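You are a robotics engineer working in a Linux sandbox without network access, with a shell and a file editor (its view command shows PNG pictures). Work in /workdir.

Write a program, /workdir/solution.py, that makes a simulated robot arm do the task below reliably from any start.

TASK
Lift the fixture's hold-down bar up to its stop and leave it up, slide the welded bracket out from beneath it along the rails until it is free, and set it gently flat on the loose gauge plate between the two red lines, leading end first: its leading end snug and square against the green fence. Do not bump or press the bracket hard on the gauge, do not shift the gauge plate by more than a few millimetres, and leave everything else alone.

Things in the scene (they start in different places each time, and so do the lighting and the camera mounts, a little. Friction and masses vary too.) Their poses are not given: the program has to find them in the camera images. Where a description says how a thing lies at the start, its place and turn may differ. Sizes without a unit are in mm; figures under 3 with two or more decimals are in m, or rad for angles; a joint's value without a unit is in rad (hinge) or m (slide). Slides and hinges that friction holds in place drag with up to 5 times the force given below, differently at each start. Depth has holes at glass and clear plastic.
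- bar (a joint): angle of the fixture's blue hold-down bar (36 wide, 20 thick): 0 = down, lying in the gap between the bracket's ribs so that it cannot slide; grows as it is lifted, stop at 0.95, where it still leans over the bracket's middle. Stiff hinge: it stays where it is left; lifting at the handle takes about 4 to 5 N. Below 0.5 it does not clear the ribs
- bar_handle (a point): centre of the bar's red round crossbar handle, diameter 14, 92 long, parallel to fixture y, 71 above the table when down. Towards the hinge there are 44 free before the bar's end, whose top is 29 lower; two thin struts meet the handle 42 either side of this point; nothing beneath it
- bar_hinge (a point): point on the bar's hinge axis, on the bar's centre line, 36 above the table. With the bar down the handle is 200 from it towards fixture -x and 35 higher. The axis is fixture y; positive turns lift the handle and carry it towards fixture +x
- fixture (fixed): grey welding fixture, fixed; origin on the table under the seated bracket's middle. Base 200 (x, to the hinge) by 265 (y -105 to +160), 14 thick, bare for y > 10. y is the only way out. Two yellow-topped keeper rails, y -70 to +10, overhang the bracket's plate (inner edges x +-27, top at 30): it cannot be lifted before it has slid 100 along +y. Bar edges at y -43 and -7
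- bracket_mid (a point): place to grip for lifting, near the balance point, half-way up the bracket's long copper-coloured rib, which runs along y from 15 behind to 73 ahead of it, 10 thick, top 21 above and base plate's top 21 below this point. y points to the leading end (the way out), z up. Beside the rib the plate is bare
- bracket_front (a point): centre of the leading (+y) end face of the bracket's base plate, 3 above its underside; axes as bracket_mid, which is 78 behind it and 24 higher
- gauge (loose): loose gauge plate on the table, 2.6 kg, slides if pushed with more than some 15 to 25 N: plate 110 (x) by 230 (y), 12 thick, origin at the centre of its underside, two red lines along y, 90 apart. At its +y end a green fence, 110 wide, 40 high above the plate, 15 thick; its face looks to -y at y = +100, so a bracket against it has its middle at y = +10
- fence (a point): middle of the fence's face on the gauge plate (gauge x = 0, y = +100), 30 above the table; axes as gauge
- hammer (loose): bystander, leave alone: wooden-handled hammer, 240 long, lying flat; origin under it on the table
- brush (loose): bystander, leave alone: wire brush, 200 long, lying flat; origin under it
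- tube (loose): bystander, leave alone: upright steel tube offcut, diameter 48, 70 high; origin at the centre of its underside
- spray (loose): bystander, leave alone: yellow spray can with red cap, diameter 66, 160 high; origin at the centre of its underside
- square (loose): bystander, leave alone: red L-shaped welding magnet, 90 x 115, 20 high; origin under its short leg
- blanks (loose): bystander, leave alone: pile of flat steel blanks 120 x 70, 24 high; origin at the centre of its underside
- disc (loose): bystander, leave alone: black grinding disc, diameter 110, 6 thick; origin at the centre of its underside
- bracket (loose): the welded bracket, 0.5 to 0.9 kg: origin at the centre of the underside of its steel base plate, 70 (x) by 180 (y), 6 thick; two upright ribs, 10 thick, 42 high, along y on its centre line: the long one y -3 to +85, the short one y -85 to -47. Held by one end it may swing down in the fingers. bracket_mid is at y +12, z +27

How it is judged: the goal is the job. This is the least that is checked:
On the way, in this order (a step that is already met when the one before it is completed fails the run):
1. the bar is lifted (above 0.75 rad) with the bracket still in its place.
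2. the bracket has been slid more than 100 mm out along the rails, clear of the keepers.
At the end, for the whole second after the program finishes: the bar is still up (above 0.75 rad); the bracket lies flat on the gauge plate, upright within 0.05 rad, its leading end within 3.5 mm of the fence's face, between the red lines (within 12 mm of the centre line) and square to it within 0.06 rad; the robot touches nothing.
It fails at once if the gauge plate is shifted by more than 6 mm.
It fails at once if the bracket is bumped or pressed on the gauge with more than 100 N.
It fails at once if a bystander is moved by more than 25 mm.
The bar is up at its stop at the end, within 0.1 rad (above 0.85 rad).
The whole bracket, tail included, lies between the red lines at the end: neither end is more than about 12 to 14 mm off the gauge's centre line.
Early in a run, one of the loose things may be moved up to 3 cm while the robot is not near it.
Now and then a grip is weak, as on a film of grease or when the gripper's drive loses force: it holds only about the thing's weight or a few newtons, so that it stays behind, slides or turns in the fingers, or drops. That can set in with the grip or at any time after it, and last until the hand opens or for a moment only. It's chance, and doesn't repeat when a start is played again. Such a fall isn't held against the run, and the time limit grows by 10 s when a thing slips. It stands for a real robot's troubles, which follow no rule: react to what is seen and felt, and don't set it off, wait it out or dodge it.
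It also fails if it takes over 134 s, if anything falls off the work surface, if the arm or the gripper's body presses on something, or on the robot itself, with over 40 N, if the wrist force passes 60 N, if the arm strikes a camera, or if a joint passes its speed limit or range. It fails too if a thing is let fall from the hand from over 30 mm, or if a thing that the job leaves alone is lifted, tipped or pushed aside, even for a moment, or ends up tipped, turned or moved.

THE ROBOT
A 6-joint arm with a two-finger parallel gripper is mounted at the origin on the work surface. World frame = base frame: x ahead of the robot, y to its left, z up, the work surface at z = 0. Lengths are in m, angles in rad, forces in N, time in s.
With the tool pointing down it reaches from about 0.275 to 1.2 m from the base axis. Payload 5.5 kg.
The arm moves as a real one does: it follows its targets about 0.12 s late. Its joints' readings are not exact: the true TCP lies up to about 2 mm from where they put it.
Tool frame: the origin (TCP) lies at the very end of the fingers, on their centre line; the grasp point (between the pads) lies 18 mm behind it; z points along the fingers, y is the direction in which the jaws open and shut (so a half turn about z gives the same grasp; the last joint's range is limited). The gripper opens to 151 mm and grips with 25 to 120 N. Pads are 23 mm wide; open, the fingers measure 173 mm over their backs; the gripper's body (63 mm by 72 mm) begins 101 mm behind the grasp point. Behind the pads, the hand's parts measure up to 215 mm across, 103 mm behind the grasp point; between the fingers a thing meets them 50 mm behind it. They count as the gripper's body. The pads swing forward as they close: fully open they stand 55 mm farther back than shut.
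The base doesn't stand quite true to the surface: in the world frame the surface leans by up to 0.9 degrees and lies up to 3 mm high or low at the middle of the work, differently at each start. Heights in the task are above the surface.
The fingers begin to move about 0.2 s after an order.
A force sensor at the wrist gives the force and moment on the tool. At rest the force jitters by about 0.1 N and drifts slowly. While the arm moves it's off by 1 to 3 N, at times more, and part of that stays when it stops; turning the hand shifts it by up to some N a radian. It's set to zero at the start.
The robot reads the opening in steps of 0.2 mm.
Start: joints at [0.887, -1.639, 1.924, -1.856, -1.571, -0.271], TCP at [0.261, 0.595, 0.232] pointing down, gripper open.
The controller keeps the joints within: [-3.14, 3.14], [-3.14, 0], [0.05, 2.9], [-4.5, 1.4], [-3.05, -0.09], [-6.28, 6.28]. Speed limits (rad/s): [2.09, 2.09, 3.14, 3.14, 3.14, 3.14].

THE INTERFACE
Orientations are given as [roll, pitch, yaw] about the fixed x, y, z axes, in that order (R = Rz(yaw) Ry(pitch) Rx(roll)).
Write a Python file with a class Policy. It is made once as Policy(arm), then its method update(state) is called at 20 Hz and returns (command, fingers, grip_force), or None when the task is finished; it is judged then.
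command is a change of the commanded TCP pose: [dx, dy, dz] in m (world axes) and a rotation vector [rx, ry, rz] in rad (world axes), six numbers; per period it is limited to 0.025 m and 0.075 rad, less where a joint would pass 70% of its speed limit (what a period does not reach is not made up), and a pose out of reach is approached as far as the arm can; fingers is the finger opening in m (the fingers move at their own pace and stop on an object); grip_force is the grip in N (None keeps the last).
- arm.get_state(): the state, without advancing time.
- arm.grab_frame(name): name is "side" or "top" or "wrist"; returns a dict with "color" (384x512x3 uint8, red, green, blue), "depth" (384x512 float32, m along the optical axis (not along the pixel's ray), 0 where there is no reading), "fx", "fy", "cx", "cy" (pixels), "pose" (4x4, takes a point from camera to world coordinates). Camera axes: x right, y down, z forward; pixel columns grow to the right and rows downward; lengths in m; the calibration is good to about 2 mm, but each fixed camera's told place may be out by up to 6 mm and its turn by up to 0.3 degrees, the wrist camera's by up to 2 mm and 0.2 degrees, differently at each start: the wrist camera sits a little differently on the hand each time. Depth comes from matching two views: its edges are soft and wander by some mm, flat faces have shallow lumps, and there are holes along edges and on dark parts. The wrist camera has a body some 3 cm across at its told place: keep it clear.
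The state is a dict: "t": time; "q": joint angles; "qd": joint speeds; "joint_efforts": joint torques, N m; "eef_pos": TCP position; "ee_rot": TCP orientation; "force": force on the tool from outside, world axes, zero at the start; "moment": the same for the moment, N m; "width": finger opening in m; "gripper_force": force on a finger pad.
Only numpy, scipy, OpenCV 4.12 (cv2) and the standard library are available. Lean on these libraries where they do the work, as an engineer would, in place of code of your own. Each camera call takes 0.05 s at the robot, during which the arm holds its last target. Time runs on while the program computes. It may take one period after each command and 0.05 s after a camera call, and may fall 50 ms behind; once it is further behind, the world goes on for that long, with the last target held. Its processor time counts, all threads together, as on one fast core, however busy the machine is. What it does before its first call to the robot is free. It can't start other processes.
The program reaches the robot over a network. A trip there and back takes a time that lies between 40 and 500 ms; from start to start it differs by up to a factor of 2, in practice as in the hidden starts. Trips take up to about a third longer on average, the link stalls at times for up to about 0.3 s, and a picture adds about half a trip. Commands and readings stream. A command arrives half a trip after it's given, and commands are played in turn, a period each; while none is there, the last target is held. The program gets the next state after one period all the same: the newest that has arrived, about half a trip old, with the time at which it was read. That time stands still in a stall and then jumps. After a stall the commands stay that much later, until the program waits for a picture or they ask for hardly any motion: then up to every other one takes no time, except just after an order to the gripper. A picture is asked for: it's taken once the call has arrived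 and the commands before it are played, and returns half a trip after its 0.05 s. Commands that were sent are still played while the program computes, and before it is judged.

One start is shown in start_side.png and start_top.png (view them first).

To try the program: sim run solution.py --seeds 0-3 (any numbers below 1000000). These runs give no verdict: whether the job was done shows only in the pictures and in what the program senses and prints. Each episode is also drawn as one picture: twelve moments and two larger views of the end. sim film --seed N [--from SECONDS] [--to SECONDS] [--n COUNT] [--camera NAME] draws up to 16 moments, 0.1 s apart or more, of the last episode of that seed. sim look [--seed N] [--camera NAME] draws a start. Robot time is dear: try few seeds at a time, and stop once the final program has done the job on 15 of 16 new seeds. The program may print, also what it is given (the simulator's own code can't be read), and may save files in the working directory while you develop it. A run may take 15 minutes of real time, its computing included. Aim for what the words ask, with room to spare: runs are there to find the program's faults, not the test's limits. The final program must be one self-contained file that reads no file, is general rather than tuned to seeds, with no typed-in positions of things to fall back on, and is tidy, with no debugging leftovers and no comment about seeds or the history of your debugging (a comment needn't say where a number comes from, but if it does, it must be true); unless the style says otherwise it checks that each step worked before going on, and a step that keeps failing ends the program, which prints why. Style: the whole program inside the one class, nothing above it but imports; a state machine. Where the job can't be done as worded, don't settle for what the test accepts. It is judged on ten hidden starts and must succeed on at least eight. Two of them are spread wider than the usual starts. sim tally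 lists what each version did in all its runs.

View /workdir/start_side.png

View /workdir/start_top.png

```bash
cd /workdir; ls -la; sim --help; sim run --help; sim look --help; sim film --help; nproc; python3 -c "import matplotlib; print(matplotlib.__version__)"
```

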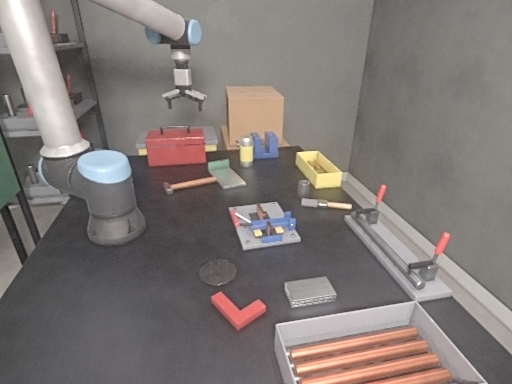

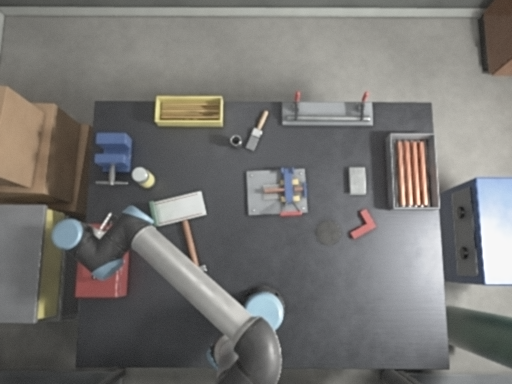

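```text
total 512
drwxr-xr-x  3 agent agent   4096 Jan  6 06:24 .
drwxr-xr-x 23 root  root    4096 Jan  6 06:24 ..
drwxr-xr-x  2 agent agent   4096 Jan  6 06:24 pics
-rw-r--r--  1 agent agent 269777 Jan  1  1970 start_side.png
-rw-r--r--  1 agent agent 239967 Jan  1  1970 start_top.png
usage: sim [-h] {run,look,film,tally} ...

positional arguments:
  {run,look,film,tally}

options:
  -h, --help            show this help message and exit
usage: sim run [-h] [--seeds SEEDS] [--film] program

positional arguments:
  program

options:
  -h, --help     show this help message and exit
  --seeds SEEDS
  --film
usage: sim look [-h] [--seed SEED] [--camera CAMERA]

options:
  -h, --help       show this help message and exit
  --seed SEED
  --camera CAMERA
usage: sim film [-h] [--seed SEED] [--from START] [--to STOP] [--n N]
                [--camera CAMERA]

options:
  -h, --help       show this help message and exit
  --seed SEED
  --from START
  --to STOP
  --n N
  --camera CAMERA
4
Traceback (most recent call last):
  File "<string>", line 1, in <module>
    import matplotlib; print(matplotlib.__version__)
    ^^^^^^^^^^^^^^^^^
ModuleNotFoundError: No module named 'matplotlib'
```

```bash
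cd /workdir; for s in 0 1 2 3 4 5; do sim look --seed $s --camera top; done; sim look --seed 0 --camera wrist; ls pics; sim tally; python3 -c "import cv2,scipy,numpy,sys; print(cv2.__version__,scipy.__version__,numpy.__version__,sys.version)"
```

```text
picture: /workdir/pics/look_1.png
picture: /workdir/pics/look_2.png
picture: /workdir/pics/look_3.png
picture: /workdir/pics/look_4.png
picture: /workdir/pics/look_5.png
picture: /workdir/pics/look_6.png
picture: /workdir/pics/look_7.png
look_1.png
look_2.png
look_3.png
look_4.png
look_5.png
look_6.png
look_7.png
no runs yet
4.12.0 1.16.1 2.3.5 3.13.15 (main, Aug  5 2026, 12:25:43) [GCC 15.3.0]
```

```bash
cd /workdir; python3 -c "
import cv2,numpy as np
im=[cv2.imread(f'pics/look_{i}.png') for i in range(1,8)]
print([i.shape for i in im])
cv2.imwrite('m.png',np.vstack([np.hstack(im[0:3]),np.hstack(im[3:6])]))
"
```

View /workdir/m.png

View /workdir/pics/look_7.png

```text
[(384, 512, 3), (384, 512, 3), (384, 512, 3), (384, 512, 3), (384, 512, 3), (384, 512, 3), (384, 512, 3)]
```

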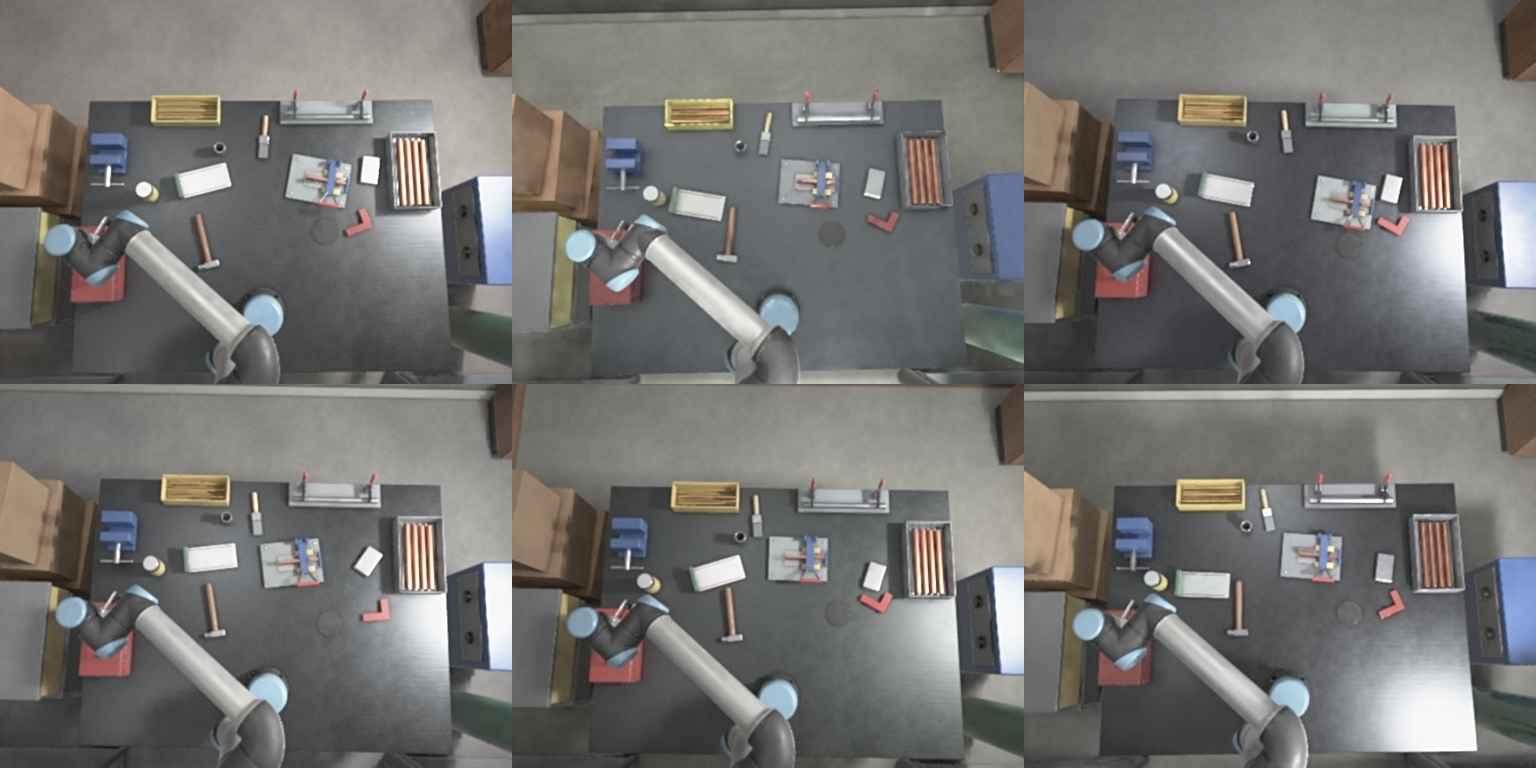

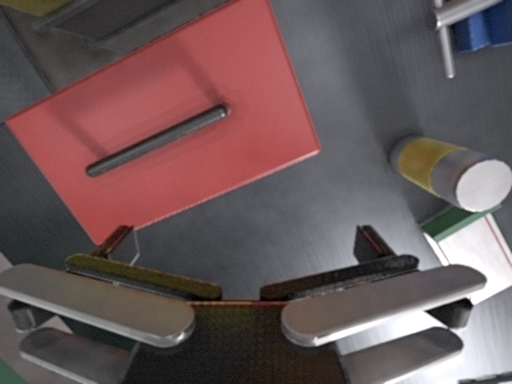

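```bash
cd /workdir; mkdir -p d; cat > probe0.py <<'E'
import numpy as np, pickle, time
from scipy.spatial.transform import Rotation as R
class Policy:
    def __init__(s,arm):
        s.arm=arm
        st=arm.get_state(); print(st)
        fr={n:arm.grab_frame(n) for n in ('top','side','wrist')}
        T=np.eye(4);T[:3,:3]=R.from_euler('xyz',st['ee_rot']).as_matrix();T[:3,3]=st['eef_pos']
        np.set_printoptions(precision=4,suppress=True)
        print(T);print(np.linalg.inv(T)@fr['wrist']['pose'])
        for n in fr: print(n,[fr[n][k] for k in('fx','fy','cx','cy')],fr[n]['pose'],fr[n].keys())
        pickle.dump((st,fr),open('/workdir/d/p0_%d.pkl'%(int(abs(fr['top']['pose'][0,3])*1e6)),'wb'))
    def update(s,st):
        return None
E
sim run probe0.py --seeds 0-1; ls d
```

```text
seed 0: ran (3.83 s)
  peaks (forces smoothed over 0.04 s; joint_speed as a share of its limit): {'wrist_N': 0.04, 'joint_speed': 0.0}
  printed:
    {'t': 0.0, 'q': array([ 0.88699764, -1.63870107,  1.92420422, -1.85629917, -1.57079949,
           -0.27100609]), 'qd': array([ 4.25599997e-04, -1.97156043e-04, -5.14938945e-04, -2.42975737e-04,
           -4.32678743e-04,  5.22398323e-05]), 'joint_efforts': array([-1.40637895e-02, -4.09558913e+01, -4.71253006e+01, -4.52401117e+00,
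           -1.72106833e-02,  5.47895222e-03]), 'eef_pos': array([0.26077516, 0.59541062, 0.23200862]), 'ee_rot': array([3.14158969e+00, 1.15009012e-06, 1.15800373e+00]), 'force': array([0., 0., 0.]), 'moment': array([-5.43991031e-05, -7.65412760e-04,  4.63006139e-04]), 'gripper_force': 0.0, 'width': 0.150722}
    [[ 0.4012  0.916   0.      0.2608]
     [ 0.916  -0.4012 -0.      0.5954]
     [-0.      0.     -1.      0.232 ]
     [ 0.      0.      0.      1.    ]]
    [[ 0.0011 -0.9366 -0.3505  0.0953]
     [ 1.      0.0011  0.0003  0.0065]
     [ 0.     -0.3505  0.9366 -0.2213]
     [ 0.      0.      0.      1.    ]]
    top [447.3348094846229, 447.3348094846229, 255.19825688239595, 187.17037328973186] [[-0.0073 -0.9836  0.1801  0.1781]
     [-0.9999  0.0086  0.0067  0.0139]
     [-0.0082 -0.18   -0.9836  1.9816]
     [ 0.      0.      0.      1.    ]] dict_keys(['color', 'depth', 'fx', 'fy', 'cx', 'cy', 'pose'])
    side [314.6449408491871, 314.6449408491871, 256.10335542335247, 190.80270145894258] [[ 0.9743 -0.0903  0.2063  0.2792]
     [-0.2251 -0.415   0.8815 -1.0415]
     [ 0.006  -0.9053 -0.4247  0.5935]
     [ 0.      0.      0.      1.    ]] dict_keys(['color', 'depth', 'fx', 'fy', 'cx', 'cy', 'pose'])
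    wrist [274.5287229026226, 274.5287229026226, 254.23429166242823, 193.53318405500352] [[ 0.9165 -0.3748 -0.1403  0.3049]
     [-0.4001 -0.8583 -0.3212  0.6801]
     [-0.      0.3505 -0.9366  0.4533]
     [ 0.      0.      0.      1.    ]] dict_keys(['color', 'depth', 'fx', 'fy', 'cx', 'cy', 'pose'])
seed 1: ran (2.97 s)
  peaks (forces smoothed over 0.04 s; joint_speed as a share of its limit): {'wrist_N': 0.03, 'joint_speed': 0.0}
  printed:
    {'t': 0.0, 'q': array([ 0.8870005 , -1.63869844,  1.92420044, -1.85630216, -1.5707987 ,
           -0.27099866]), 'qd': array([ 5.09082007e-05,  1.63613135e-04, -5.65164057e-04,  2.85620134e-04,
            6.32513223e-04,  6.70769561e-04]), 'joint_efforts': array([-6.61430837e-01, -3.97399858e+01, -4.73470900e+01, -4.56800322e+00,
           -1.34497362e-02,  1.25930990e-02]), 'eef_pos': array([0.26077539, 0.59541424, 0.23200986]), 'ee_rot': array([ 3.14158934e+00, -3.06088913e-06,  1.15799915e+00]), 'force': array([0., 0., 0.]), 'moment': array([0.00887157, 0.00591404, 0.0033429 ]), 'gripper_force': 0.0, 'width': 0.150722}
    [[ 0.4012  0.916   0.      0.2608]
     [ 0.916  -0.4012  0.      0.5954]
     [ 0.      0.     -1.      0.232 ]
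     [ 0.      0.      0.      1.    ]]
    [[ 0.0011 -0.9366 -0.3505  0.0953]
     [ 1.      0.0011  0.0003  0.0065]
     [ 0.     -0.3505  0.9366 -0.2213]
     [ 0.      0.      0.      1.    ]]
    top [447.3348094846229, 447.3348094846229, 255.19825688239595, 187.17037328973186] [[-0.0199 -0.9848  0.1726  0.1849]
     [-0.9998  0.0205  0.0017  0.0426]
     [-0.0052 -0.1726 -0.985   2.0042]
     [ 0.      0.      0.      1.    ]] dict_keys(['color', 'depth', 'fx', 'fy', 'cx', 'cy', 'pose'])
    side [314.6449408491871, 314.6449408491871, 256.10335542335247, 190.80270145894258] [[ 0.9701 -0.1396  0.1985  0.2863]
     [-0.2399 -0.4268  0.872  -1.0216]
     [-0.037  -0.8935 -0.4475  0.6179]
     [ 0.      0.      0.      1.    ]] dict_keys(['color', 'depth', 'fx', 'fy', 'cx', 'cy', 'pose'])
    wrist [274.5287229026226, 274.5287229026226, 254.23429166242823, 193.53318405500352] [[ 0.9165 -0.3748 -0.1403  0.3049]
     [-0.4001 -0.8583 -0.3212  0.6801]
     [-0.      0.3505 -0.9366  0.4533]
     [ 0.      0.      0.      1.    ]] dict_keys(['color', 'depth', 'fx', 'fy', 'cx', 'cy', 'pose'])
2 run
p0_178053.pkl
p0_184908.pkl
```

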